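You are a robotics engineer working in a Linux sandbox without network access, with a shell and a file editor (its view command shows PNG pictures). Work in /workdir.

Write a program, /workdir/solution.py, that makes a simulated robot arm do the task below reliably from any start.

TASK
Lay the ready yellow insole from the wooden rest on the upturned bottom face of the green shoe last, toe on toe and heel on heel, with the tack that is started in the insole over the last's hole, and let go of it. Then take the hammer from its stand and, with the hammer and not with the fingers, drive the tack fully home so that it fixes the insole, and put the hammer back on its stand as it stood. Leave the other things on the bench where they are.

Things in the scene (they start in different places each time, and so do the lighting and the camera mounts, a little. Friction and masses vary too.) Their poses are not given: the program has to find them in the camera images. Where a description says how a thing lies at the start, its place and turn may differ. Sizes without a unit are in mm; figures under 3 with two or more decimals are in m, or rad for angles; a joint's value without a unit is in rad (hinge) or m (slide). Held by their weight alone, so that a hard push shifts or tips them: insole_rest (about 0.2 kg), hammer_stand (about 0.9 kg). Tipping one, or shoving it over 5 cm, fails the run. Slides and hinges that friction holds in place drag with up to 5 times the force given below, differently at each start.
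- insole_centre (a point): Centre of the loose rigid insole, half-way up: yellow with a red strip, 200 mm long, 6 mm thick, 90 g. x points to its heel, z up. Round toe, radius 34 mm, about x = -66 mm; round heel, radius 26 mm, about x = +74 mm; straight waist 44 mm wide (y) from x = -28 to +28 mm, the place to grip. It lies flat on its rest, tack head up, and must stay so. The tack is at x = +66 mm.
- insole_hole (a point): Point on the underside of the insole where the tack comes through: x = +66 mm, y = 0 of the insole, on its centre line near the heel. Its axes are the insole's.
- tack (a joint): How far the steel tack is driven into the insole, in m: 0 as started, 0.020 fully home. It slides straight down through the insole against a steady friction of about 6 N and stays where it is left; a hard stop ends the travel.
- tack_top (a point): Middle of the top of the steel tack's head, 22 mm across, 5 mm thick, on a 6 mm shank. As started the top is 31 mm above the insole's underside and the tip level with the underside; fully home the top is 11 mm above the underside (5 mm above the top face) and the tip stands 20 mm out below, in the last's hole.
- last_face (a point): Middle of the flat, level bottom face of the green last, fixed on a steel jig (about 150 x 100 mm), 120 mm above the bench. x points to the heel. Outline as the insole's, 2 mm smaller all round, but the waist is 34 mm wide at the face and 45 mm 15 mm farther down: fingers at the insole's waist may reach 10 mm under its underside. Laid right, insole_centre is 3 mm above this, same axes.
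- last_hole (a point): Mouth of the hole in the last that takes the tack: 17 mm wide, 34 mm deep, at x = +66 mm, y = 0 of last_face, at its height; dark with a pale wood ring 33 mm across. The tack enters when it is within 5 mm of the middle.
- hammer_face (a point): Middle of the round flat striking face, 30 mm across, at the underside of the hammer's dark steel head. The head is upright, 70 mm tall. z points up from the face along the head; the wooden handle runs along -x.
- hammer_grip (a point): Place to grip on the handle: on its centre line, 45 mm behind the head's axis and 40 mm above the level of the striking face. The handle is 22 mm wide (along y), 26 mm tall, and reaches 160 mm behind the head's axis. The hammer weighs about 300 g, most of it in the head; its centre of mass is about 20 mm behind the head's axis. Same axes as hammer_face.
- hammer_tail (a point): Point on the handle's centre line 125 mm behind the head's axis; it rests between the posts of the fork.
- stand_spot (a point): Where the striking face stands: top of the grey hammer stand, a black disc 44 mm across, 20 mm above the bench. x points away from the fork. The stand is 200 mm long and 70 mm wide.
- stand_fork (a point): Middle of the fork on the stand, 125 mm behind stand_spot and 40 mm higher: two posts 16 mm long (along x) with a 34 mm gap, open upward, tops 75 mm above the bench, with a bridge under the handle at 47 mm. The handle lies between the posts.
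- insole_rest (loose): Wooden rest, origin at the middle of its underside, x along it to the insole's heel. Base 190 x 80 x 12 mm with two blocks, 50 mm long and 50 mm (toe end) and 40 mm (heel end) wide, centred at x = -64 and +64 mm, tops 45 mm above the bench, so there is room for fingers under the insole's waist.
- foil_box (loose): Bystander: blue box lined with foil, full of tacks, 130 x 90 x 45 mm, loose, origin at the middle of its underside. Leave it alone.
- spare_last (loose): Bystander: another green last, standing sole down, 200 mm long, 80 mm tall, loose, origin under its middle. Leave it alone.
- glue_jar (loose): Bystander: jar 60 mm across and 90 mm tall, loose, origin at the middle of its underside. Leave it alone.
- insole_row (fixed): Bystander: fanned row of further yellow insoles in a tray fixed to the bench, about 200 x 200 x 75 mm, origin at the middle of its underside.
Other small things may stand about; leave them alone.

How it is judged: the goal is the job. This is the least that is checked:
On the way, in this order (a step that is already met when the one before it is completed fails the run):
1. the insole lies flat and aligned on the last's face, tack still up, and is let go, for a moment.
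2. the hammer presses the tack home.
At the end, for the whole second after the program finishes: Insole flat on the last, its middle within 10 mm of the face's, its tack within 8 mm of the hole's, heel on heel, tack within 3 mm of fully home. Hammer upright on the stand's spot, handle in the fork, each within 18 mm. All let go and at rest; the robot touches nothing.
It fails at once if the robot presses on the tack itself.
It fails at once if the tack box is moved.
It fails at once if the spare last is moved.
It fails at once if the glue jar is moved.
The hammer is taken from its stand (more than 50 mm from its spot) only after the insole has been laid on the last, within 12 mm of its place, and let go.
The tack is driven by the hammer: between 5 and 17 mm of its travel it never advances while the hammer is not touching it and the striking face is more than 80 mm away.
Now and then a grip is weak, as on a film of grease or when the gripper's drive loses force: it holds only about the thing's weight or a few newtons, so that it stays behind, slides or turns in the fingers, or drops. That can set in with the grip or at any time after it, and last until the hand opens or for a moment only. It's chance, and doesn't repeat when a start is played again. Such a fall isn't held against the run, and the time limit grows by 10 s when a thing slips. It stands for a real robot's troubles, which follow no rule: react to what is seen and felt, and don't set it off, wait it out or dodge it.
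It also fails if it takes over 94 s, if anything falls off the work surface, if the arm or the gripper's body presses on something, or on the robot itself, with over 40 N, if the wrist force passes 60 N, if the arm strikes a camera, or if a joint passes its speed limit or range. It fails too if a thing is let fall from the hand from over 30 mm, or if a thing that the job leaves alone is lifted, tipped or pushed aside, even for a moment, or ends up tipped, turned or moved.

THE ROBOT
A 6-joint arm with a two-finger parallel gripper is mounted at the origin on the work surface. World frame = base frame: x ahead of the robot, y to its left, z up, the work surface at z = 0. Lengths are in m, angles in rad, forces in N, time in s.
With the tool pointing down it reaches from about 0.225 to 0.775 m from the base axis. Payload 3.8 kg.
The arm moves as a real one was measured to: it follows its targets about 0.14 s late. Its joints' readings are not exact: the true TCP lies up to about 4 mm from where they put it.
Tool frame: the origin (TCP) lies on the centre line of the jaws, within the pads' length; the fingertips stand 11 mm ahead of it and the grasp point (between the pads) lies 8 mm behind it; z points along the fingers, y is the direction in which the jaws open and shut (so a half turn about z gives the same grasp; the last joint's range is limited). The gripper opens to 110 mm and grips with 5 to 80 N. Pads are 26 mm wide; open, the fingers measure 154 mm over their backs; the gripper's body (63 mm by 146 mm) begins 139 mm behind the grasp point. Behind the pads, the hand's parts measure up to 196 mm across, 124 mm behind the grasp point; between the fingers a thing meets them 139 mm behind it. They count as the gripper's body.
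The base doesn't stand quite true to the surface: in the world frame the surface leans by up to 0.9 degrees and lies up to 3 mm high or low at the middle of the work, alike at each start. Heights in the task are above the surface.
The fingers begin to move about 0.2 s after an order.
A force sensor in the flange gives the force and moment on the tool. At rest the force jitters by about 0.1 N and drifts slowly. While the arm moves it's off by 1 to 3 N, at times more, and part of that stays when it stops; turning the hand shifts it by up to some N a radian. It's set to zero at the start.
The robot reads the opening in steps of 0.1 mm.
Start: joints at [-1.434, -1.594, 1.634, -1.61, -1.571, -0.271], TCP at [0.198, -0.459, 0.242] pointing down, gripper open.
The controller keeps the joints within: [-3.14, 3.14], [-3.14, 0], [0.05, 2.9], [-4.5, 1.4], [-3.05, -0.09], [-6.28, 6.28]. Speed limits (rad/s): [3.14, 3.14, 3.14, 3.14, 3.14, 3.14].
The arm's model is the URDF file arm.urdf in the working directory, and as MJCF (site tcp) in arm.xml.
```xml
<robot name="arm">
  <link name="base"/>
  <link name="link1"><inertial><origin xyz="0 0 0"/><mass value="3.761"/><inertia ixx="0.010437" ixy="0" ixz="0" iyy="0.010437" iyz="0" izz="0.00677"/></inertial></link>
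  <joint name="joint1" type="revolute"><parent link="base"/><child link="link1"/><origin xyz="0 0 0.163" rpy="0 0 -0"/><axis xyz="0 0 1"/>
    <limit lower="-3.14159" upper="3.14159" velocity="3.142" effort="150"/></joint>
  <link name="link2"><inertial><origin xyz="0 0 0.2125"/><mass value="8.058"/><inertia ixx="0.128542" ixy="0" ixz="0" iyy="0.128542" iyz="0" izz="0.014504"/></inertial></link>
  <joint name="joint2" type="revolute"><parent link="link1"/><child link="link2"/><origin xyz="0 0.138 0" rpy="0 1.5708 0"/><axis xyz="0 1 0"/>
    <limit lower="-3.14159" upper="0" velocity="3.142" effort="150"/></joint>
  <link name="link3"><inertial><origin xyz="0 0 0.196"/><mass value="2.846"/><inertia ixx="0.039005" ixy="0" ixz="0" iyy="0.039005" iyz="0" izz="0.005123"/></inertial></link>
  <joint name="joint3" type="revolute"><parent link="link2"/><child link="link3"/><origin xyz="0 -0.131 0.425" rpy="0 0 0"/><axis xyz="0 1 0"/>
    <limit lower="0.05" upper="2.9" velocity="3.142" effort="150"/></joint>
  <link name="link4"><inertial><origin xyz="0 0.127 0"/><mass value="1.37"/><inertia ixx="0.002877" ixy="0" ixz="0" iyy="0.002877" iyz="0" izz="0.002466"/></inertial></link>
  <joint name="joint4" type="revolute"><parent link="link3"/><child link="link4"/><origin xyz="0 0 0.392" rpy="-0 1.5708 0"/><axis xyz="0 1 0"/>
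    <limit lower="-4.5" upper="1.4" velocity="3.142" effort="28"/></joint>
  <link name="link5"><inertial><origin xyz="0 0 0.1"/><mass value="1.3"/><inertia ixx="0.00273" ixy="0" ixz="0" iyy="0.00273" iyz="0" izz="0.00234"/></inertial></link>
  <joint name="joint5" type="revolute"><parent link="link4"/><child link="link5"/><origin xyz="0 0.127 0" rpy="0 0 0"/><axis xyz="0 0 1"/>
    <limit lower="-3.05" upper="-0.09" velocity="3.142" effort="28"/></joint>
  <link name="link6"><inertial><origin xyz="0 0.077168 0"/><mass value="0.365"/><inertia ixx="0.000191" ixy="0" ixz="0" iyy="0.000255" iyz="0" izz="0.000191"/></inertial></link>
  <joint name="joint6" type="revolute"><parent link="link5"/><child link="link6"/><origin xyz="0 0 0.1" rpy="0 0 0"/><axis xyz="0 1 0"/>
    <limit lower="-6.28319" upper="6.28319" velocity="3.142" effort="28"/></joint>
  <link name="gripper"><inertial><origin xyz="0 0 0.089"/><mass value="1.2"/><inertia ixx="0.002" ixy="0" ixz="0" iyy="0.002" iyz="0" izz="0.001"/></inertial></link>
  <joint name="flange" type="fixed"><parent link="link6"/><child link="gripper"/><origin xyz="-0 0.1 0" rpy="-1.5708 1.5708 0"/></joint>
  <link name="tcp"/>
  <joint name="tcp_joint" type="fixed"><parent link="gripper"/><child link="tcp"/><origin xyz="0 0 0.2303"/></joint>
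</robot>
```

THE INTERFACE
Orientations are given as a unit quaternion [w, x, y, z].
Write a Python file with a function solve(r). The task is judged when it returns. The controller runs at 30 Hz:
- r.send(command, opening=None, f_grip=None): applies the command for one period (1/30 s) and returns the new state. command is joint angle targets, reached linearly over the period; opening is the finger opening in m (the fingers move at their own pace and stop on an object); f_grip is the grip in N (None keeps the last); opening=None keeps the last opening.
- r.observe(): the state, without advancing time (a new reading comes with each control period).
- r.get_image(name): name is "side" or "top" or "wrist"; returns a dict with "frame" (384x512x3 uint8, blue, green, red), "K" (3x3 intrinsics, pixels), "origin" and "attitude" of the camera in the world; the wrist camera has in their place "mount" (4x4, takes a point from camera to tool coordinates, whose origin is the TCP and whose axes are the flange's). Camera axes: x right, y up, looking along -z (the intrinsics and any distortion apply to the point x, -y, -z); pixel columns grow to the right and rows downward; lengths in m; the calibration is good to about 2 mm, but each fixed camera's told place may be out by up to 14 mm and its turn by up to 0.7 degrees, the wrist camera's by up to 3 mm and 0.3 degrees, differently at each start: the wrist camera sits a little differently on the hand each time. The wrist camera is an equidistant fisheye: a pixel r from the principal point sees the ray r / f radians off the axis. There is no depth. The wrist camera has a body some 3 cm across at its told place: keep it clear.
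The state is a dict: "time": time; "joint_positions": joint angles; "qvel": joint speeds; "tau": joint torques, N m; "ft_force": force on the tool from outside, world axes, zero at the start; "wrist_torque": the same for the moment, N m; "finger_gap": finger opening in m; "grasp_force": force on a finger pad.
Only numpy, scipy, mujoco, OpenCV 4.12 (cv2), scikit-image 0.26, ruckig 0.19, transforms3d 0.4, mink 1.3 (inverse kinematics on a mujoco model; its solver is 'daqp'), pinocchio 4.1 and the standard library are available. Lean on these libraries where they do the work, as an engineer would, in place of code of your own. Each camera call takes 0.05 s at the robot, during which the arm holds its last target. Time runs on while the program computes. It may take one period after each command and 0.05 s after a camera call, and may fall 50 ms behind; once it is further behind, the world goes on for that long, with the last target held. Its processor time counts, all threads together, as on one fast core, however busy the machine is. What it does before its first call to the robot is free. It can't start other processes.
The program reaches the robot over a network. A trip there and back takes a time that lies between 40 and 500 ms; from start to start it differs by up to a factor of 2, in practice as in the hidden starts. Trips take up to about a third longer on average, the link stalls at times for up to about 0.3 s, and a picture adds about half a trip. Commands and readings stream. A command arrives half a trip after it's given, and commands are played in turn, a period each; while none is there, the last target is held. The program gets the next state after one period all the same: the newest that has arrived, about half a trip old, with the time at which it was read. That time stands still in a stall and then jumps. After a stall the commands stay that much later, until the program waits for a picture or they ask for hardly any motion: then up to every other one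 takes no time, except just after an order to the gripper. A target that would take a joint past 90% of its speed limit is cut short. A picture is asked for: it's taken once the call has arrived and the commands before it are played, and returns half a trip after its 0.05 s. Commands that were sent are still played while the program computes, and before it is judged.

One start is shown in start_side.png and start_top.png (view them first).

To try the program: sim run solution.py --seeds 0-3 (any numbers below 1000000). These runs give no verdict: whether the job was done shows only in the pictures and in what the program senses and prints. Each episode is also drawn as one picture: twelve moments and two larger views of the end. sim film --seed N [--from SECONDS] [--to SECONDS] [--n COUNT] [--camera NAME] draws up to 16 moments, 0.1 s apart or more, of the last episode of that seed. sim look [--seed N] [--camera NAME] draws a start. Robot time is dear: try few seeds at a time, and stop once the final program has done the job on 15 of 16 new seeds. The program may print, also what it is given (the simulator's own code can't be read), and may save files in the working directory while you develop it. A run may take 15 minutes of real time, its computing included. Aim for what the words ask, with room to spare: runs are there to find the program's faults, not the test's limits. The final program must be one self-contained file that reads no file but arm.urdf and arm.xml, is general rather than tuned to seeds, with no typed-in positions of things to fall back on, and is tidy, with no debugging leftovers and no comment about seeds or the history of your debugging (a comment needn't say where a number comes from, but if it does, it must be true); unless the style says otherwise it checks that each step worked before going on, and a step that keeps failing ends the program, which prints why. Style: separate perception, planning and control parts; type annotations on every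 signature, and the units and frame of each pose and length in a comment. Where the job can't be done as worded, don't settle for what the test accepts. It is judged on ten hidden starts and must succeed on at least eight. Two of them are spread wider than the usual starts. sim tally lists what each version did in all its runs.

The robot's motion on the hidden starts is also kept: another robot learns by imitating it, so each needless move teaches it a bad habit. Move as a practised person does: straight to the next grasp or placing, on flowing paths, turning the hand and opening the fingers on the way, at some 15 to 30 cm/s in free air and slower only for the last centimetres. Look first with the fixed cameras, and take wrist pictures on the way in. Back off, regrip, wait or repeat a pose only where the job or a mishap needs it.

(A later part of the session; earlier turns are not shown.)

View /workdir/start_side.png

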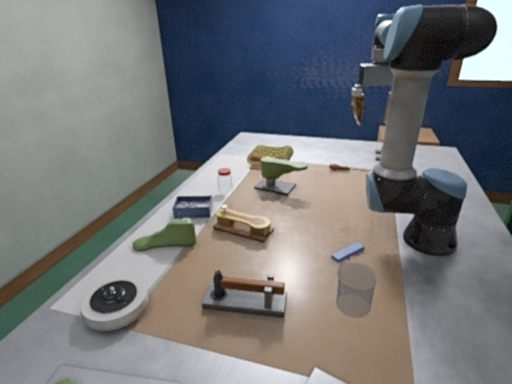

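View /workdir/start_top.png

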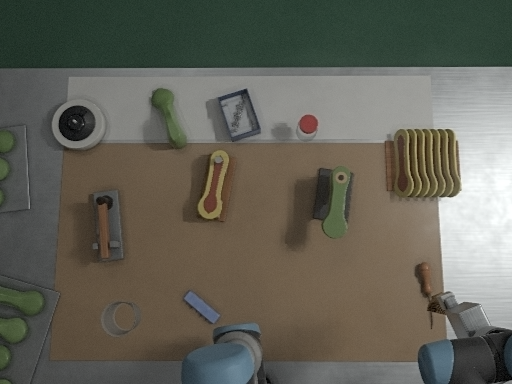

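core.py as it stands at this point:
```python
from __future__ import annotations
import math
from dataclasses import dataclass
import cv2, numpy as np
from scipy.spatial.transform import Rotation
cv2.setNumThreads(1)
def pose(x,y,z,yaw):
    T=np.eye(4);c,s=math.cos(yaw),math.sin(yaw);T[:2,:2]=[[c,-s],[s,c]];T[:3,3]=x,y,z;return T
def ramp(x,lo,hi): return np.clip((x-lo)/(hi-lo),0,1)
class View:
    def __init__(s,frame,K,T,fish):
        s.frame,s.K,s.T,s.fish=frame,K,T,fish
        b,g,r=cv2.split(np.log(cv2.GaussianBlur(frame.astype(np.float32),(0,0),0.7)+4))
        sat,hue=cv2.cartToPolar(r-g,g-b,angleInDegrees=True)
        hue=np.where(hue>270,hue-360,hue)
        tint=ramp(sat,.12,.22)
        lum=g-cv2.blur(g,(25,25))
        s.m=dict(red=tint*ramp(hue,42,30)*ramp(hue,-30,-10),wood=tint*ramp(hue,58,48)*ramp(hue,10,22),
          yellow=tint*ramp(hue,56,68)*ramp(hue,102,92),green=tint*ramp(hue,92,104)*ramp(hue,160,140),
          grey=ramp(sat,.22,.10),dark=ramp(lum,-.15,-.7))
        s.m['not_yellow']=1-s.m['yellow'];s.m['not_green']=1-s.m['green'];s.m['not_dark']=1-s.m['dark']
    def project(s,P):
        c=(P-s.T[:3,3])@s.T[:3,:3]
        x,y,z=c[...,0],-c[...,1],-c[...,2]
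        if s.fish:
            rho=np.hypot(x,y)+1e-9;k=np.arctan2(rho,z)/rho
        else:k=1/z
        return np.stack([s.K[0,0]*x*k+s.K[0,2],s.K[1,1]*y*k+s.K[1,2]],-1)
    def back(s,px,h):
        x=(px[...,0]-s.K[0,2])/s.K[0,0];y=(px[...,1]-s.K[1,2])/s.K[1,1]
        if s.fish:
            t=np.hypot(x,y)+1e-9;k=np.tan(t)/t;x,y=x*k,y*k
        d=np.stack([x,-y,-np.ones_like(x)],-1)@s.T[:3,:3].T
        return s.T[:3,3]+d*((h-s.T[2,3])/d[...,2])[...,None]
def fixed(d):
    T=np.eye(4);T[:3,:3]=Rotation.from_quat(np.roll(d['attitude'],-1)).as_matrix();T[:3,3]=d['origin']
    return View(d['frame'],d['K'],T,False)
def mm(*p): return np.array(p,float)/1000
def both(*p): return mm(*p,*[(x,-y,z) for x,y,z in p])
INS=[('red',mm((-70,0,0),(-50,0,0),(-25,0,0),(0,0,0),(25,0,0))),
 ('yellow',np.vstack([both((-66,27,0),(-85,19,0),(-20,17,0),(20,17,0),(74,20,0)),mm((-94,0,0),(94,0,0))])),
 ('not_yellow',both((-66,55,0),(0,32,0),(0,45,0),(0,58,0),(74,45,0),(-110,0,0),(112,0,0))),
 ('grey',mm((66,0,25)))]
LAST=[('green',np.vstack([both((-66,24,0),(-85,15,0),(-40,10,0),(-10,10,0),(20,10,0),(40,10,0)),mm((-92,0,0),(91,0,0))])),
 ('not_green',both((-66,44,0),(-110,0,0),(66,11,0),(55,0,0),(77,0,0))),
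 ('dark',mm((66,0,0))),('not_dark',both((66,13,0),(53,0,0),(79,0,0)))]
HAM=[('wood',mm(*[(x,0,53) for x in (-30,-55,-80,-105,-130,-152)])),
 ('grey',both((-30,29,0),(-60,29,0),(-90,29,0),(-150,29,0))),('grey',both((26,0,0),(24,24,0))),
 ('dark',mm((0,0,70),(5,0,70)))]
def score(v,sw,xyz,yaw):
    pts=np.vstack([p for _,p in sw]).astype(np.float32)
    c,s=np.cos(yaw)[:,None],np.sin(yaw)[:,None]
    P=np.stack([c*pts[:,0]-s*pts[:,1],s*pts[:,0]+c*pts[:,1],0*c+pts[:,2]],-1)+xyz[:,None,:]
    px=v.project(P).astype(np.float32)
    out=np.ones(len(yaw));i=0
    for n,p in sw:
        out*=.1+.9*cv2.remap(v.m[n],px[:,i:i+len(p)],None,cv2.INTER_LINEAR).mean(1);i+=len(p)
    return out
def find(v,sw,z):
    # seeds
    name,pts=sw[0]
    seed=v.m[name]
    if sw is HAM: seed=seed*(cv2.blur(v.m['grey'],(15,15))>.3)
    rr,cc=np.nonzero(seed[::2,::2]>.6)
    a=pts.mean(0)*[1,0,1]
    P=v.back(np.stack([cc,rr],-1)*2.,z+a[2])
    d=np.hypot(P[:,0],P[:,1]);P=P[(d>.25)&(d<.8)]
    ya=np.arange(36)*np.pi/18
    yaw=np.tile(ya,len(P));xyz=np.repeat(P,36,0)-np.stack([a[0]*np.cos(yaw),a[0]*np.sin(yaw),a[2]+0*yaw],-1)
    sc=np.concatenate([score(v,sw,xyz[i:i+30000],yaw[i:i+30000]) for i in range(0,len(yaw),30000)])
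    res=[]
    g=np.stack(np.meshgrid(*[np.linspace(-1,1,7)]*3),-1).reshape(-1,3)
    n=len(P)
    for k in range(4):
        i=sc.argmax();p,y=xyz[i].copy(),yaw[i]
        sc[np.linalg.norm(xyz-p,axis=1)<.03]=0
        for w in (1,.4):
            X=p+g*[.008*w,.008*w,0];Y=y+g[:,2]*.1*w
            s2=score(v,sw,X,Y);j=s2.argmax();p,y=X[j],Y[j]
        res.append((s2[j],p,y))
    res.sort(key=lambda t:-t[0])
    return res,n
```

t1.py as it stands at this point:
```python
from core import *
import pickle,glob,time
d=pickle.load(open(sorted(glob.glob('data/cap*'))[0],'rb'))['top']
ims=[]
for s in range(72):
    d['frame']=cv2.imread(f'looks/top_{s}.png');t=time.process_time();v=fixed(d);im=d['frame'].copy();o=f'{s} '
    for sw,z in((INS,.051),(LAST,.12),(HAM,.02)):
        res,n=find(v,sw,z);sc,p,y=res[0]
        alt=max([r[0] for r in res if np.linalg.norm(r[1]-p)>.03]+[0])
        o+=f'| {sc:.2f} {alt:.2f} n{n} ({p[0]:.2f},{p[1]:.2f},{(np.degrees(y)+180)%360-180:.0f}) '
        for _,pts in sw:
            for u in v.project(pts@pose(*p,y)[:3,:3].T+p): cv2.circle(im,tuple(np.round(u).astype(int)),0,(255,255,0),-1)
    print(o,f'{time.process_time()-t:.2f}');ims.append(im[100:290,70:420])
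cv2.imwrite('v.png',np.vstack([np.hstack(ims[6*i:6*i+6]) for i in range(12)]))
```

```bash
cd /workdir; mkdir -p src; cat > src/a_perc.py <<'E'
"""Lay the insole on the last, press its tack home with the hammer, put the hammer back.

Units are m, rad, N and s unless a comment says mm or px. A pose is a 4x4 matrix that
takes points from a thing's frame to the world (= robot base) frame unless a comment
names another. The "hand" frame is the tool frame turned half round about y: origin at
the TCP, z up when the fingers point down, x towards the wrist camera.

Parts: geometry helpers, perception, planning, control, and the job that uses them.
"""
from __future__ import annotations

import math
from collections import deque
from dataclasses import dataclass
from typing import Any, Callable, Iterator, Sequence

import cv2
import mink
import mujoco
import numpy as np
import ruckig
from scipy.optimize import least_squares
from scipy.spatial.transform import Rotation

Array = np.ndarray
cv2.setNumThreads(1)


class StepFailed(Exception):
    """A step cannot be completed; the message says why."""


# ======================================================================================
# Geometry helpers
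# ======================================================================================

def pose(x: float = 0.0, y: float = 0.0, z: float = 0.0, yaw: float = 0.0) -> Array:
    """A level pose: position in m, turn about z in rad."""
    c, s = math.cos(yaw), math.sin(yaw)
    return np.array([[c, -s, 0, x], [s, c, 0, y], [0, 0, 1, z], [0, 0, 0, 1.0]])


def twist(step: Sequence[float]) -> Array:
    """The pose made of a shift (m) and a rotation vector (rad), six numbers in all."""
    out = pose(*step[:3])
    out[:3, :3] = cv2.Rodrigues(np.array(step[3:], float))[0]
    return out


def apply(frame: Array, points: Array) -> Array:
    """Points (..., 3) in m, taken from `frame` to its parent."""
    return points @ frame[:3, :3].T + frame[:3, 3]


def yaw_of(frame: Array) -> float:
    """Heading of a pose in rad, read from its y axis so that pitch does not affect it."""
    return math.atan2(-frame[0, 1], frame[1, 1])


def pitch_of(frame: Array) -> float:
    """Turn of a pose about its y axis in rad; positive when its x axis dips."""
    return math.atan2(-frame[2, 0], frame[2, 2])


def levelled(frame: Array) -> Array:
    """The same pose without roll and pitch."""
    return pose(*frame[:3, 3], yaw_of(frame))


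def ramp(value: Array, zero: float, one: float) -> Array:
    """0 at `zero`, 1 at `one`, linear between and constant beyond."""
    return np.clip((value - zero) / (one - zero), 0, 1)


# ======================================================================================
# Perception: pictures
# ======================================================================================

class View:
    """One picture with its camera model and maps of the materials in it."""

    def __init__(self, picture: dict[str, Any], camera: Array, fisheye: bool) -> None:
        self.camera = camera  # pose of the camera: x right, y up, looking along -z
        self.fisheye = fisheye
        intrinsics = np.asarray(picture["K"])
        self.focal, self.centre = intrinsics[[0, 1], [0, 1]], intrinsics[:2, 2]  # px
        self.colour = cv2.GaussianBlur(picture["frame"].astype(np.float32), (0, 0), 0.7)
        self.clear = np.ones(self.colour.shape[:2], np.float32)  # 0 where the hand hides
        # Ratios between the colour channels hardly change with light and shadow.
        blue, green, red = cv2.split(np.log(self.colour + 4))
        strength, hue = cv2.cartToPolar(red - green, green - blue, angleInDegrees=True)
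        hue[hue > 270] -= 360
        tinted = ramp(strength, 0.08, 0.18)
        self.maps = {
            "red": tinted * ramp(hue, 48, 32) * ramp(hue, -40, -20),
            "wood": tinted * ramp(hue, 56, 44) * ramp(hue, 5, 20),
            "yellow": tinted * ramp(hue, 54, 68) * ramp(hue, 104, 92),
            "green": tinted * ramp(hue, 80, 104) * ramp(hue, 165, 145),
            "grey": ramp(strength, 0.24, 0.06),
            "warm": 3 * (red - green),
            "dark": -green,
        }

    def project(self, points: Array) -> Array:
        """Pixels (..., 2) of world points (..., 3) in m."""
        local = (points - self.camera[:3, 3]) @ self.camera[:3, :3]
        flat, depth = local[..., :2] * [1, -1], -local[..., 2:]
        if self.fisheye:
            radius = np.linalg.norm(flat, axis=-1, keepdims=True) + 1e-9
            return flat * np.arctan2(radius, depth) / radius * self.focal + self.centre
        return flat / depth * self.focal + self.centre

    def to_plane(self, pixels: Array, height: float) -> Array:
        """World points (n, 3) in m where the rays of pixels (n, 2) reach z = height."""
        flat = (pixels - self.centre) / self.focal
        if self.fisheye:
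            angle = np.linalg.norm(flat, axis=1, keepdims=True) + 1e-9
            flat = flat * np.tan(angle) / angle
        rays = np.c_[flat * [1, -1], -np.ones(len(flat))] @ self.camera[:3, :3].T
        return self.camera[:3, 3] + rays * (height - self.camera[2, 3]) / rays[:, 2:]

    def hide(self, corners: Array) -> None:
        """Ignore what lies behind the convex body with these world corners (n, 3), m."""
        spokes = np.linspace(corners[:, None], corners[None], 4).reshape(-1, 3)
        hull = cv2.convexHull(np.round(self.project(spokes)).astype(np.int32))
        cv2.fillConvexPoly(self.clear, hull, 0.0)


def sample(image: Array, pixels: Array) -> Array:
    """Values of an image at pixels (n, m, 2); 0 outside it."""
    return cv2.remap(image, pixels.astype(np.float32), None, cv2.INTER_LINEAR)


def fixed_view(picture: dict[str, Any]) -> View:
    """The view of a camera that is fixed in the world."""
    camera = pose(*picture["origin"])
    camera[:3, :3] = Rotation.from_quat(np.roll(picture["attitude"], -1)).as_matrix()
    return View(picture, camera, fisheye=False)


HAND_TO_TOOL = np.diag([-1.0, 1.0, -1.0, 1.0])  # its own inverse


def wrist_view(picture: dict[str, Any], hand: Array, gap: float) -> View:
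    """The wrist camera's view for a hand pose and finger gap (m), with the hand hidden."""
    view = View(picture, hand @ HAND_TO_TOOL @ picture["mount"], fisheye=True)
    # Cross-section of a finger: (distance out from its pad, height over the TCP), mm.
    section = [(-1, -12), (3, -12), (31, 75), (31, 135), (-1, 135)]
    for side in (-1, 1):
        finger = [(x, side * (500 * gap + out), up) for x in (-15, 15) for out, up in section]
        view.hide(apply(hand, np.array(finger) / 1000))
    view.clear[int(0.89 * len(view.clear)):] = 0  # the gripper's body
    return view


# ======================================================================================
# Perception: what the things look like (literals in mm, in each thing's own frame)
# ======================================================================================

@dataclass(frozen=True)
class Cue:
    """A map reads higher at the points `inside` than at `outside` ((n, 3) each, m)."""
    name: str
    inside: Array
    outside: Array


@dataclass(frozen=True)
class Edge:
    """A contour across which a map falls, going outwards."""
    name: str
    points: Array  # (layers, n, 3) m; of the layers, the one outermost in the picture shows
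    normals: Array  # (n, 3), outwards
    error: float = 0.5  # px


@dataclass(frozen=True)
class Model:
    """Cues to find a thing roughly, and edges to measure its pose."""
    name: str
    cues: tuple[Cue, ...]
    edges: tuple[Edge, ...]


def spots(z: float, *places: tuple[float, float]) -> Array:
    """Points in m from (x, y) places at height z in mm, mirrored about y = 0."""
    return np.unique([(x, s * y, z) for x, y in places for s in (-1, 1)], axis=0) / 1000


def arc(x: float, radius: float, start: float = 0, stop: float = 180) -> list[tuple[float, float]]:
    """Corners (x, y) in mm along a circle about (x, 0), between two angles in degrees."""
    return [(x + radius * math.cos(a), radius * math.sin(a))
            for a in np.radians(np.linspace(start, stop, 13))]


def edge(name: str, corners: Sequence[tuple[float, float]],
         layers: Sequence[tuple[float, float]], error: float = 0.5, step: float = 4.0) -> Edge:
    """A mirrored contour from its y > 0 half, given anticlockwise, sampled every `step` mm.

    Each layer is (height, widening) in mm.
    """
    line = np.array(corners, float)
    run = np.r_[0, np.cumsum(np.linalg.norm(np.diff(line, axis=0), axis=1))]
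    count = max(2, round(run[-1] / step))
    along = (np.arange(count) + 0.5) * run[-1] / count
    before, flat, after = (np.stack([np.interp(along + d, run, c) for c in line.T], 1)
                           for d in (-1, 0, 1))
    normals = (after - before)[:, ::-1] * [1, -1]
    normals /= np.linalg.norm(normals, axis=1, keepdims=True)
    flat, normals = (np.vstack([a, a * [1, -1]]) for a in (flat, normals))
    points = [np.c_[flat + grow * normals, np.full(len(flat), z)] for z, grow in layers]
    return Edge(name, np.array(points) / 1000, np.c_[normals, np.zeros(len(flat))], error)


SOLE_OUTLINE = arc(74, 26, 0, 90) + [(28, 22), (-28, 22), (-40, 24.5)] + arc(-66, 34, 95, 180)

# Frame: middle of the underside, x to the heel.
INSOLE_BORDER = spots(6, (-66, 27), (-85, 19), (-94, 0), (-20, 17), (20, 17), (74, 20), (94, 0))
INSOLE_STRIP = spots(6, (-70, 0), (-58, 10), (-25, 0), (0, 0), (25, 0))
INSOLE = Model("insole", (
    Cue("red", INSOLE_STRIP, INSOLE_BORDER),
    Cue("yellow", INSOLE_BORDER, spots(6, (-66, 46), (0, 32), (0, 45), (0, 58), (74, 38),
                                       (-110, 0), (110, 0))),
    Cue("grey", spots(25, (66, 0), (66, 4)), INSOLE_BORDER),
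), (
    edge("yellow", SOLE_OUTLINE, [(6, 0), (0, 0)]),
    edge("red", [(28, 10), (-28, 10)], [(6, 0)]),
))

# Frame: middle of the top of the head.
TACK = Model("tack", (), (edge("grey", arc(0, 11), [(0, 0), (-5, 0)], step=2),))

# Frame: last_face.
LAST_FACE = spots(0, (-66, 24), (-85, 15), (-92, 0), (-40, 10), (-10, 10), (20, 10), (40, 10),
                  (91, 0))
LAST_RING = spots(0, (54, 0), (58, 9), (66, 12), (74, 9), (78, 0))
LAST = Model("last", (
    Cue("green", LAST_FACE, spots(0, (-66, 46), (-110, 0), (0, 40), (66, 44), (110, 0))),
    Cue("warm", LAST_RING, LAST_FACE),
    Cue("dark", spots(0, (66, 0), (66, 3)), LAST_RING),
), (
    edge("dark", arc(66, 8.5), [(0, 0)], step=2),
    edge("warm", arc(66, 16.5), [(0, 0)], step=2),
    edge("green", arc(-66, 32, 95, 180), [(0, 0), (-15, 2)], error=0.8),
    edge("green", [(28, 17), (-28, 17)], [(0, 0), (-15, 5.5)], error=1.5),
))

# Frame: hammer_face.
HANDLE_TOP = spots(53, *[(x, 4) for x in (-30, -55, -80, -105, -130, -152)])
HAMMER = Model("hammer", (
    Cue("warm", HANDLE_TOP, spots(53, (-30, 17), (-55, 17), (-80, 17), (-105, 17), (-150, 17))),
    Cue("dark", spots(62, (0, 0), (0, 5), (5, 0)), HANDLE_TOP),
), (
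    edge("warm", [(-26, 11), (-155, 11)], [(51, 0), (29, 0)]),
    edge("warm", [(-160, 8), (-160, 0)], [(52, 0), (28, 0)], step=2),
    edge("dark", arc(0, 7, 125, 180), [(70, 0), (53, 4.5)], step=1.5),
))

# Frame: stand_spot. The cues are those of the stand with the hammer on it.
STAND_TOP = spots(0, (28, 0), (22, 26), (-30, 28), (-60, 28), (-90, 28), (-152, 28))
STAND = Model("hammer stand", HAMMER.cues + (
    Cue("grey", STAND_TOP, spots(0, (50, 0), (20, 50), (-40, 50), (-100, 50), (-150, 50))),
), (
    edge("dark", arc(0, 22, 0, 110), [(0, 0)], step=2),
    edge("grey", [(35, 0), (35, 32)], [(0, 0), (-20, 0)]),
    edge("grey", [(32, 35), (-105, 35)], [(0, 0), (-20, 0)]),
    edge("grey", [(-165, 32), (-165, 18)], [(0, 0), (-20, 0)], step=2),
))


# ======================================================================================
# Perception: finding and measuring
# ======================================================================================

@dataclass(frozen=True)
class Sighting:
    """A pose and how well the picture bears it out, from 0 to 1."""
    pose: Array
    quality: float


def match(view: View, model: Model, places: Array, height: float) -> Array:
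    """How well each level pose (x, y, yaw) of `places` at z = height shows all cues, 0..1."""
    cos, sin = np.cos(places[:, 2:]), np.sin(places[:, 2:])
    score = np.ones(len(places))
    for cue in model.cues:
        x, y, z = np.vstack([cue.inside, cue.outside]).T
        points = np.stack([places[:, :1] + cos * x - sin * y, places[:, 1:2] + sin * x + cos * y,
                           np.broadcast_to(height + z, (len(places), len(z)))], -1)
        values = sample(view.maps[cue.name], view.project(points))
        count = len(cue.inside)
        contrast = values[:, :count].mean(1) - values[:, count:].mean(1)
        score *= np.tanh(2 * np.maximum(contrast, 0.02))
    return score


def search_near(view: View, model: Model, guess: Array, reach: float, turn: float) -> Sighting:
    """The best level pose within `reach` (m) and `turn` (rad) of a guess, at its height."""
    grid = np.stack(np.meshgrid(*[np.linspace(-1, 1, n) for n in (11, 11, 5)]), -1).reshape(-1, 3)
    best = np.array([guess[0, 3], guess[1, 3], yaw_of(guess)])
    for span in ((reach, reach, turn), (reach / 4, reach / 4, turn / 2)):
        places = best + grid * span
        scores = match(view, model, places, guess[2, 3])
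        best = places[scores >= 0.98 * scores.max()].mean(0)
    return Sighting(pose(best[0], best[1], guess[2, 3], best[2]), float(scores.max()))


def search(view: View, model: Model, height: float) -> Sighting:
    """The best level pose at z = height (m) anywhere in the arm's reach."""
    cue = model.cues[0]
    anchor = cue.inside.mean(0)  # m, the thing's frame
    marks = view.maps[cue.name]
    stands_out = marks - cv2.blur(marks, (21, 21)) > 0.2
    rows, columns = np.nonzero(stands_out[::2, ::2])
    seeds = view.to_plane(2.0 * np.c_[columns, rows], height + anchor[2])[:, :2]
    distance = np.linalg.norm(seeds, axis=1)
    seeds = seeds[(distance > 0.22) & (distance < 0.80)]
    if not len(seeds):
        return Sighting(pose(), 0.0)
    seeds = seeds[::1 + len(seeds) // 900]
    yaws = np.tile(np.radians(np.arange(0, 360, 12)), len(seeds))
    places = np.c_[np.repeat(seeds, 30, 0) - anchor[0] * np.c_[np.cos(yaws), np.sin(yaws)], yaws]
    scores = match(view, model, places, height)
    finalists = []
    for _ in range(4):
        x, y, yaw = places[scores.argmax()]
        finalists.append(search_near(view, model, pose(x, y, height, yaw), 0.012, 0.12))
        scores[np.hypot(places[:, 0] - x, places[:, 1] - y) < 0.025] = 0
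    return max(finalists, key=lambda seen: seen.quality)


def trace(view: View, contour: Edge, guess: Array, reach: float) -> tuple[Array, int]:
    """Look for a contour within `reach` px of where a pose puts it.

    Returns one row for each point found - its place in the thing's frame (3, m), the
    pixel found (2), the picture's normal there (2), its error (px) - and the number of
    points that were in plain view.
    """
    layers = view.project(apply(guess, contour.points))
    along = np.cross([0, 0, 1], contour.normals)
    tangents = view.project(apply(guess, contour.points[0] + 1e-3 * along)) - layers[0]
    normals = tangents[:, ::-1] * [-1, 1] / np.linalg.norm(tangents, axis=1, keepdims=True)
    rows = np.arange(len(normals))
    outermost = (layers * normals).sum(-1).argmax(0)
    pixels, points = layers[outermost, rows], contour.points[outermost, rows]

    offsets = np.arange(-reach - 2, reach + 2.1, 0.5)  # px
    probes = pixels[:, None] + offsets[:, None] * normals[:, None]
    level, colour = sample(view.maps[contour.name], probes), sample(view.colour, probes)
    clear = sample(view.clear, probes) > 0.99
    fall = (level[:, :-8] - level[:, 8:]) * (clear[:, :-8] & clear[:, 8:])
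    change = np.linalg.norm(colour[:, 3:-5] - colour[:, 5:-3], axis=-1)
    offsets = offsets[4:-4]
    # The map says which edge is meant; the full colour, being sharper, says where it is.
    rough = (np.minimum(fall, 1) * (1 - 0.4 * (offsets / reach) ** 2)).argmax(1)
    near = np.abs(offsets - offsets[rough, None]) <= 1.5
    peak = (change * fall * near).argmax(1)
    weight = change ** 2 * (np.abs(offsets - offsets[peak, None]) <= 1.0) + 1e-9
    found = pixels + ((weight @ offsets) / weight.sum(1))[:, None] * normals
    visible = clear[:, len(offsets) // 2:len(offsets) // 2 + 9].all(1)
    keep = visible & (fall[rows, rough] > 0.25)
    table = np.c_[points, found, normals, np.full(len(rows), contour.error)]
    return table[keep], int(visible.sum())


def measure(view: View, model: Model, guess: Array, spread: Sequence[float],
            reaches: Sequence[float] = (7, 4, 2.5)) -> Sighting:
    """Fit a model's edges to the picture, in rounds that look `reaches` px to either side.

    `spread` is how far the pose may be from the guess: along (m) and about (rad) its axes.
    """
    step, quality = np.zeros(6), 0.0
    for reach in reaches:
        traces = [trace(view, contour, guess @ twist(step), reach) for contour in model.edges]
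        table = np.vstack([rows for rows, _ in traces])
        if len(table) < 10:
            return Sighting(guess, 0.0)

        def misfit(trial: Array) -> Array:
            off = view.project(apply(guess @ twist(trial), table[:, :3])) - table[:, 3:5]
            return np.r_[(off * table[:, 5:7]).sum(1) / table[:, 7], trial / spread]

        fit = least_squares(misfit, step, loss="cauchy", f_scale=reach / 1.5, x_scale=spread,
                            max_nfev=8, ftol=1e-3)
        step = fit.x
        quality = float((np.abs(fit.fun[:-6]) < 2.5).sum() / sum(count for _, count in traces))
    return Sighting(guess @ twist(step), quality)

E
cat > t1.py <<'E'
exec(open('src/a_perc.py').read().replace('from __future__ import annotations',''))
import pickle,glob,time
d=pickle.load(open(sorted(glob.glob('data/cap*'))[0],'rb'))['top']
ims=[]
for s in range(72):
    d['frame']=cv2.imread(f'looks/top_{s}.png');t=time.process_time();v=fixed_view(d);im=d['frame'].copy();o=f'{s} '
    for m,z in((INSOLE,.045),(LAST,.12),(STAND,.02)):
        r=search(v,m,z);p=r.pose[:3,3]
        o+=f'| {r.quality:.2f} ({p[0]:.2f},{p[1]:.2f},{np.degrees(yaw_of(r.pose)):.0f}) '
        for u in v.project(apply(r.pose,m.cues[0].inside)): cv2.circle(im,tuple(np.round(u).astype(int)),0,(255,255,0),-1)
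    print(o,f'{time.process_time()-t:.2f}');ims.append(im[100:290,70:420])
cv2.imwrite('v.png',np.vstack([np.hstack(ims[6*i:6*i+6]) for i in range(12)]))
E
python t1.py
cat > t2.py <<'E'
exec(open('src/a_perc.py').read().replace('from __future__ import annotations',''))
import pickle,time
M=mujoco.MjModel.from_xml_path('arm.xml');D=mujoco.MjData(M)
def fk(q):
    D.qpos[:]=q;mujoco.mj_kinematics(M,D);T=np.eye(4);T[:3,:3]=D.site_xmat[0].reshape(3,3);T[:3,3]=D.site_xpos[0];return T@HAND_TO_TOOL
def wv(i): return wrist_view(i[1],fk(i[3]['joint_positions']),i[3]['finger_gap'])
def draw(v,ms,k=3):
    im=(v.colour*(.6+.4*v.clear[...,None])).astype(np.uint8);im=cv2.resize(im,None,fx=k,fy=k,interpolation=cv2.INTER_CUBIC)
    for m,T in ms:
        for e in m.edges:
            t,_=trace(v,e,T,2.5)
            if not len(t): continue
            for u in t[:,3:5]: cv2.circle(im,tuple(np.round((u+.5)*k-.5).astype(int)),1,(0,0,255),-1)
            for u in v.project(apply(T,t[:,:3])): cv2.circle(im,tuple(np.round((u+.5)*k-.5).astype(int)),1,(255,255,0),-1)
    return im
def fmt(r,pt=(0,0,0)): return f'q{r.quality:.2f} {np.round(apply(r.pose,np.array(pt))*1e3,1)} yaw {np.degrees(yaw_of(r.pose)):.1f} pitch {np.degrees(pitch_of(r.pose)):.1f}'
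SP=(.02,.02,.008,.005,.005,.1)
if __name__=='__main__':
  out=[]
  for tag,idx in((61887,dict(L=[0,1,2],H=[3,4,5,7],I=[8,9,10,11])),(20799,dict(L=[0,1,2],I=[3,4,5,6],H=[7,8,9,11]))):
    log,imgs=pickle.load(open(f'data/run_{tag}.pkl','rb'))
    W=[wv(i) for i in imgs if i[0]=='wrist'][1::2];top=fixed_view(imgs[0][1])
    for k,m,z,pt in(('I',INSOLE,.045,(.066,0,0)),('L',LAST,.12,(.066,0,0)),('H',STAND,.02,(0,0,0))):
        g=search(top,m,z);print(k,'top',fmt(g,pt))
        for i in idx[k]:
            t=time.process_time();n=search_near(W[i],m,g.pose,.03,.1);r=measure(W[i],m,n.pose,SP);ms=[(m,r.pose)]
            print('  ',i,f'{n.quality:.2f}',fmt(r,pt),f'{time.process_time()-t:.3f}')
            if k=='H':
                h=measure(W[i],HAMMER,r.pose,(.01,.01,.003,.005,.005,.05));print('        ham',fmt(h));ms.append((HAMMER,h.pose))
            if k=='I':
                h=measure(W[i],TACK,r.pose@pose(.066,0,.031),(.0005,.0005,.02,.001,.001,.001));print('        tack',fmt(h));ms.append((TACK,h.pose))
            if i in idx[k][:3:2] : out.append(draw(W[i],ms)[90:990,500:1180] if k=='L' and i==2 else draw(W[i],ms)[90:990,350:1030])
  cv2.imwrite('v.png',np.vstack([np.hstack(out[:3]),np.hstack(out[3:6])]));cv2.imwrite('v2.png',np.vstack([np.hstack(out[6:9]),np.hstack(out[9:])]))
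E
cp v.png vtop.png; python t2.py
```

View /workdir/v.png

```text
0 | 0.86 (0.51,0.36,6) | 0.80 (0.42,-0.15,-22) | 0.80 (0.62,-0.06,-34)  0.47
1 | 0.85 (0.56,-0.21,-13) | 0.78 (0.58,0.21,21) | 0.82 (0.58,-0.04,-26)  0.43
2 | 0.89 (0.53,0.41,-6) | 0.81 (0.59,0.01,-20) | 0.82 (0.51,-0.26,-33)  0.45
3 | 0.84 (0.48,-0.21,-9) | 0.69 (0.57,0.34,3) | 0.78 (0.65,0.06,-12)  0.36
4 | 0.86 (0.47,0.33,6) | 0.75 (0.47,-0.06,-21) | 0.80 (0.52,-0.28,-13)  0.41
5 | 0.85 (0.61,0.03,-10) | 0.79 (0.43,-0.27,-14) | 0.60 (0.56,0.26,-25)  0.38
6 | 0.85 (0.49,0.11,-21) | 0.67 (0.46,-0.27,-8) | 0.59 (0.57,0.41,4)  0.38
7 | 0.87 (0.43,0.24,32) | 0.80 (0.53,-0.19,-16) | 0.75 (0.65,-0.10,-21)  0.41
8 | 0.86 (0.50,0.31,-35) | 0.79 (0.50,-0.13,-22) | 0.77 (0.55,-0.00,-4)  0.40
9 | 0.83 (0.60,0.21,29) | 0.78 (0.54,-0.30,12) | 0.76 (0.63,-0.00,-28)  0.38
10 | 0.86 (0.47,0.28,11) | 0.76 (0.54,-0.25,-19) | 0.73 (0.55,-0.06,-6)  0.34
11 | 0.87 (0.53,-0.17,1) | 0.75 (0.62,-0.01,-21) | 0.72 (0.58,0.23,-12)  0.37
12 | 0.86 (0.54,0.27,-31) | 0.79 (0.46,-0.16,-16) | 0.81 (0.64,0.09,12)  0.32
13 | 0.88 (0.54,0.30,-15) | 0.74 (0.61,-0.18,-14) | 0.72 (0.62,-0.04,9)  0.33
14 | 0.89 (0.45,-0.16,20) | 0.79 (0.54,0.19,15) | 0.78 (0.59,0.04,-9)  0.44
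15 | 0.89 (0.52,-0.27,6) | 0.68 (0.46,0.05,-22) | 0.65 (0.50,0.35,22)  0.35
16 | 0.85 (0.54,0.23,-7) | 0.75 (0.48,-0.19,-7) | 0.82 (0.63,0.05,20)  0.43
17 | 0.83 (0.53,-0.25,8) | 0.75 (0.47,0.08,-8) | 0.63 (0.61,0.29,11)  0.37
18 | 0.88 (0.45,-0.22,-13) | 0.79 (0.47,-0.09,-21) | 0.76 (0.54,0.22,0)  0.45
19 | 0.88 (0.41,-0.14,4) | 0.75 (0.52,0.31,-20) | 0.74 (0.66,-0.03,-3)  0.39
20 | 0.87 (0.47,-0.24,8) | 0.78 (0.64,-0.03,2) | 0.75 (0.66,0.16,-26)  0.39
21 | 0.87 (0.48,-0.07,-48) | 0.78 (0.56,-0.26,-19) | 0.43 (0.56,0.42,4)  0.37
22 | 0.88 (0.56,-0.13,24) | 0.82 (0.59,-0.27,6) | 0.66 (0.60,0.26,-36)  0.43
23 | 0.87 (0.55,0.35,-28) | 0.77 (0.62,0.09,-19) | 0.78 (0.51,-0.28,-24)  0.45
24 | 0.88 (0.61,0.20,-45) | 0.77 (0.45,0.10,-3) | 0.64 (0.52,-0.19,-3)  0.41
25 | 0.88 (0.61,0.16,6) | 0.64 (0.56,-0.17,-6) | 0.64 (0.65,0.03,16)  0.42
26 | 0.88 (0.41,-0.20,-23) | 0.80 (0.51,0.35,8) | 0.70 (0.59,0.02,13)  0.38
27 | 0.88 (0.60,0.17,-3) | 0.77 (0.54,0.03,-9) | 0.72 (0.65,-0.15,14)  0.38
28 | 0.88 (0.53,-0.24,5) | 0.79 (0.38,0.32,-22) | 0.79 (0.68,0.15,34)  0.39
29 | 0.87 (0.57,0.17,-6) | 0.79 (0.51,0.03,-9) | 0.74 (0.48,-0.15,31)  0.39
30 | 0.88 (0.42,0.10,12) | 0.78 (0.61,-0.18,4) | 0.60 (0.51,0.43,9)  0.40
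31 | 0.83 (0.55,0.22,-31) | 0.78 (0.46,-0.28,-4) | 0.73 (0.58,-0.07,30)  0.45
32 | 0.79 (0.64,-0.20,29) | 0.81 (0.55,-0.03,-8) | 0.38 (0.53,0.43,7)  0.38
33 | 0.84 (0.56,0.32,18) | 0.78 (0.40,-0.37,-16) | 0.77 (0.65,0.04,-9)  0.34
34 | 0.89 (0.58,-0.22,41) | 0.69 (0.50,-0.03,4) | 0.56 (0.56,0.33,-5)  0.35
35 | 0.86 (0.44,0.03,21) | 0.71 (0.45,-0.24,20) | 0.61 (0.46,0.29,-7)  0.35
36 | 0.89 (0.48,0.01,-4) | 0.76 (0.52,0.31,-5) | 0.71 (0.55,-0.21,-9)  0.39
37 | 0.88 (0.38,0.36,-12) | 0.81 (0.55,0.08,9) | 0.74 (0.51,-0.18,36)  0.44
38 | 0.84 (0.51,0.26,23) | 0.70 (0.46,-0.28,19) | 0.80 (0.55,-0.09,-25)  0.42
39 | 0.88 (0.63,0.07,-4) | 0.80 (0.43,0.37,-9) | 0.69 (0.52,-0.30,16)  0.51
40 | 0.84 (0.44,0.04,-3) | 0.71 (0.45,0.25,-20) | 0.74 (0.56,-0.33,-38)  0.40
41 | 0.87 (0.53,-0.00,-10) | 0.54 (0.21,0.63,150) | 0.64 (0.57,0.42,8)  0.38
42 | 0.87 (0.57,0.32,23) | 0.64 (0.64,-0.00,6) | 0.53 (0.59,-0.25,33)  0.32
43 | 0.84 (0.52,-0.03,-36) | 0.82 (0.56,0.18,15) | 0.80 (0.47,-0.21,27)  0.41
44 | 0.87 (0.60,-0.04,5) | 0.74 (0.59,0.24,21) | 0.78 (0.54,-0.20,-5)  0.34
45 | 0.84 (0.46,0.21,23) | 0.79 (0.48,-0.22,14) | 0.79 (0.66,0.10,13)  0.40
46 | 0.79 (0.49,0.28,10) | 0.82 (0.57,0.10,5) | 0.75 (0.53,-0.27,-22)  0.36
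47 | 0.87 (0.49,-0.10,-27) | 0.77 (0.45,0.38,19) | 0.73 (0.63,-0.30,-4)  0.36
48 | 0.85 (0.56,-0.26,-7) | 0.82 (0.44,-0.02,6) | 0.80 (0.63,0.18,-35)  0.35
49 | 0.85 (0.50,0.06,14) | 0.68 (0.54,0.26,6) | 0.67 (0.55,-0.16,3)  0.33
50 | 0.84 (0.51,0.42,3) | 0.78 (0.50,-0.16,20) | 0.83 (0.62,0.02,5)  0.39
51 | 0.88 (0.55,-0.13,10) | 0.80 (0.54,0.03,-15) | 0.81 (0.51,0.19,3)  0.38
52 | 0.89 (0.40,-0.27,-12) | 0.83 (0.51,0.31,-22) | 0.77 (0.56,0.10,24)  0.34
53 | 0.88 (0.59,-0.22,10) | 0.80 (0.52,0.12,20) | 0.63 (0.61,0.35,1)  0.41
54 | 0.85 (0.57,-0.02,-13) | 0.73 (0.57,0.21,4) | 0.61 (0.60,-0.24,-3)  0.41
55 | 0.84 (0.47,0.09,43) | 0.79 (0.61,-0.18,-15) | 0.62 (0.67,0.29,-6)  0.40
56 | 0.85 (0.56,0.30,-12) | 0.77 (0.56,-0.27,10) | 0.76 (0.61,0.05,13)  0.38
57 | 0.88 (0.53,-0.32,-12) | 0.80 (0.59,-0.12,-8) | 0.70 (0.50,0.27,-11)  0.47
58 | 0.86 (0.57,0.19,-21) | 0.71 (0.54,-0.05,-16) | 0.69 (0.52,-0.21,-17)  0.39
59 | 0.84 (0.46,0.01,-1) | 0.78 (0.39,0.24,-8) | 0.72 (0.60,-0.14,11)  0.31
60 | 0.89 (0.54,0.11,27) | 0.78 (0.53,0.37,21) | 0.67 (0.44,-0.40,-58)  0.42
61 | 0.89 (0.55,0.04,34) | 0.80 (0.43,-0.24,7) | 0.66 (0.65,0.23,-1)  0.44
62 | 0.87 (0.46,0.15,20) | 0.77 (0.44,-0.27,-10) | 0.48 (0.68,0.22,-49)  0.36
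63 | 0.86 (0.53,0.04,-18) | 0.74 (0.40,0.28,1) | 0.64 (0.47,-0.32,-7)  0.36
64 | 0.82 (0.45,0.36,0) | 0.81 (0.38,-0.18,-8) | 0.83 (0.57,-0.04,1)  0.43
65 | 0.85 (0.51,0.01,-9) | 0.71 (0.36,-0.39,-16) | 0.65 (0.59,0.33,-38)  0.33
66 | 0.89 (0.49,-0.11,-3) | 0.81 (0.52,0.26,5) | 0.58 (0.48,-0.34,-0)  0.42
67 | 0.87 (0.43,-0.18,12) | 0.77 (0.50,0.26,-11) | 0.77 (0.62,-0.15,-51)  0.37
68 | 0.85 (0.56,0.18,-17) | 0.72 (0.60,-0.08,21) | 0.60 (0.55,-0.33,-39)  0.36
69 | 0.88 (0.47,0.29,-16) | 0.74 (0.55,0.02,9) | 0.72 (0.51,-0.17,-3)  0.42
70 | 0.88 (0.51,-0.05,-24) | 0.80 (0.47,0.32,21) | 0.50 (0.66,-0.27,10)  0.37
71 | 0.82 (0.46,-0.19,-20) | 0.58 (0.61,0.02,5) | 0.40 (0.60,0.32,-5)  0.38
I top q0.87 [588.2 329.8  45. ] yaw 6.3 pitch -0.0
   8 0.90 q0.96 [574.2 329.6  54.3] yaw 7.4 pitch -0.2 0.025
        tack q1.00 [572.3 329.6  69.8] yaw 7.4 pitch -0.2
   9 0.89 q0.94 [573.9 329.4  53.4] yaw 7.5 pitch -0.1 0.026
        tack q1.00 [572.2 329.2  73.5] yaw 7.5 pitch -0.1
   10 0.90 q0.93 [573.6 329.3  52.9] yaw 7.5 pitch -0.1 0.024
        tack q1.00 [574.6 329.4  71.9] yaw 7.5 pitch -0.1
   11 0.90 q0.95 [574.1 329.3  53.3] yaw 7.6 pitch -0.1 0.024
        tack q1.00 [573.5 327.7  71.5] yaw 7.6 pitch -0.1
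L top q0.79 [ 497.2 -198.3  120. ] yaw -21.8 pitch -0.0
   0 0.77 q1.00 [ 490.5 -197.1  122.7] yaw -22.1 pitch 0.0 0.024
   1 0.86 q0.99 [ 490.3 -197.3  122.2] yaw -21.6 pitch 0.1 0.025
   2 0.84 q0.98 [ 490.3 -197.5  121.9] yaw -21.8 pitch 0.2 0.024
H top q0.80 [632.6 -90.3  20. ] yaw -33.2 pitch -0.0
   3 0.85 q1.00 [627.3 -85.5  17. ] yaw -31.0 pitch 1.2 0.027
        ham q0.85 [628.4 -86.   13.9] yaw -32.0 pitch 1.3
   4 0.84 q0.87 [627.2 -85.8  17.6] yaw -31.2 pitch 4.8 0.027
        ham q0.85 [623.  -83.3   6.8] yaw -32.0 pitch 4.8
   5 0.86 q0.99 [628.  -86.4  18.7] yaw -31.4 pitch 1.1 0.024
        ham q0.85 [632.7 -90.   14.2] yaw -32.1 pitch 1.2
   7 0.86 q0.84 [628.8 -88.9  13.2] yaw -32.0 pitch 4.8 0.025
        ham q0.92 [621.7 -89.8  19. ] yaw -32.6 pitch 4.8
I top q0.89 [ 620.8 -113.4   45. ] yaw 23.9 pitch -0.0
   3 0.90 q0.94 [ 625.8 -105.4   47. ] yaw 24.4 pitch -0.2 0.028
        tack q1.00 [ 625.1 -105.3   58.6] yaw 24.4 pitch -0.2
   4 0.90 q0.92 [ 625.4 -105.5   47. ] yaw 24.2 pitch -0.2 0.027
        tack q1.00 [ 624.8 -105.4   65.2] yaw 24.2 pitch -0.2
   5 0.90 q0.93 [ 625.4 -105.4   46.6] yaw 24.3 pitch 0.1 0.027
        tack q1.00 [ 628.2 -103.1   57.7] yaw 24.3 pitch 0.1
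   6 0.90 q0.96 [ 625.7 -104.8   46.5] yaw 24.3 pitch -0.0 0.022
        tack q1.00 [ 626.8 -107.1   52.7] yaw 24.3 pitch -0.0
L top q0.81 [ 660.3 -271.5  120. ] yaw 6.3 pitch -0.0
   0 0.74 q0.98 [ 666.2 -262.2  119.5] yaw 7.3 pitch 0.1 0.022
   1 0.84 q0.99 [ 665.9 -262.7  120.3] yaw 7.4 pitch 0.0 0.027
   2 0.86 q0.99 [ 666.4 -263.   119.5] yaw 6.9 pitch -0.2 0.026
H top q0.65 [603.6 249.5  20. ] yaw -35.4 pitch -0.0
   7 0.90 q0.97 [608.8 256.   19.4] yaw -34.6 pitch 0.0 0.037
        ham q0.90 [593.6 269.4 -14.7] yaw -33.3 pitch 15.3
   8 0.91 q0.99 [608.7 256.   22.2] yaw -34.1 pitch 3.2 0.034
        ham q0.84 [605.4 258.8  16.3] yaw -34.3 pitch 3.3
   9 0.90 q1.00 [609.2 255.6  22.5] yaw -34.3 pitch 0.2 0.025
        ham q0.99 [609.3 258.6  20. ] yaw -34.4 pitch 6.6
   11 0.90 q0.93 [610.1 254.9  18.8] yaw -34.5 pitch 0.3 0.029
        ham q0.95 [603.9 252.6  22.4] yaw -35.0 pitch 0.3
```

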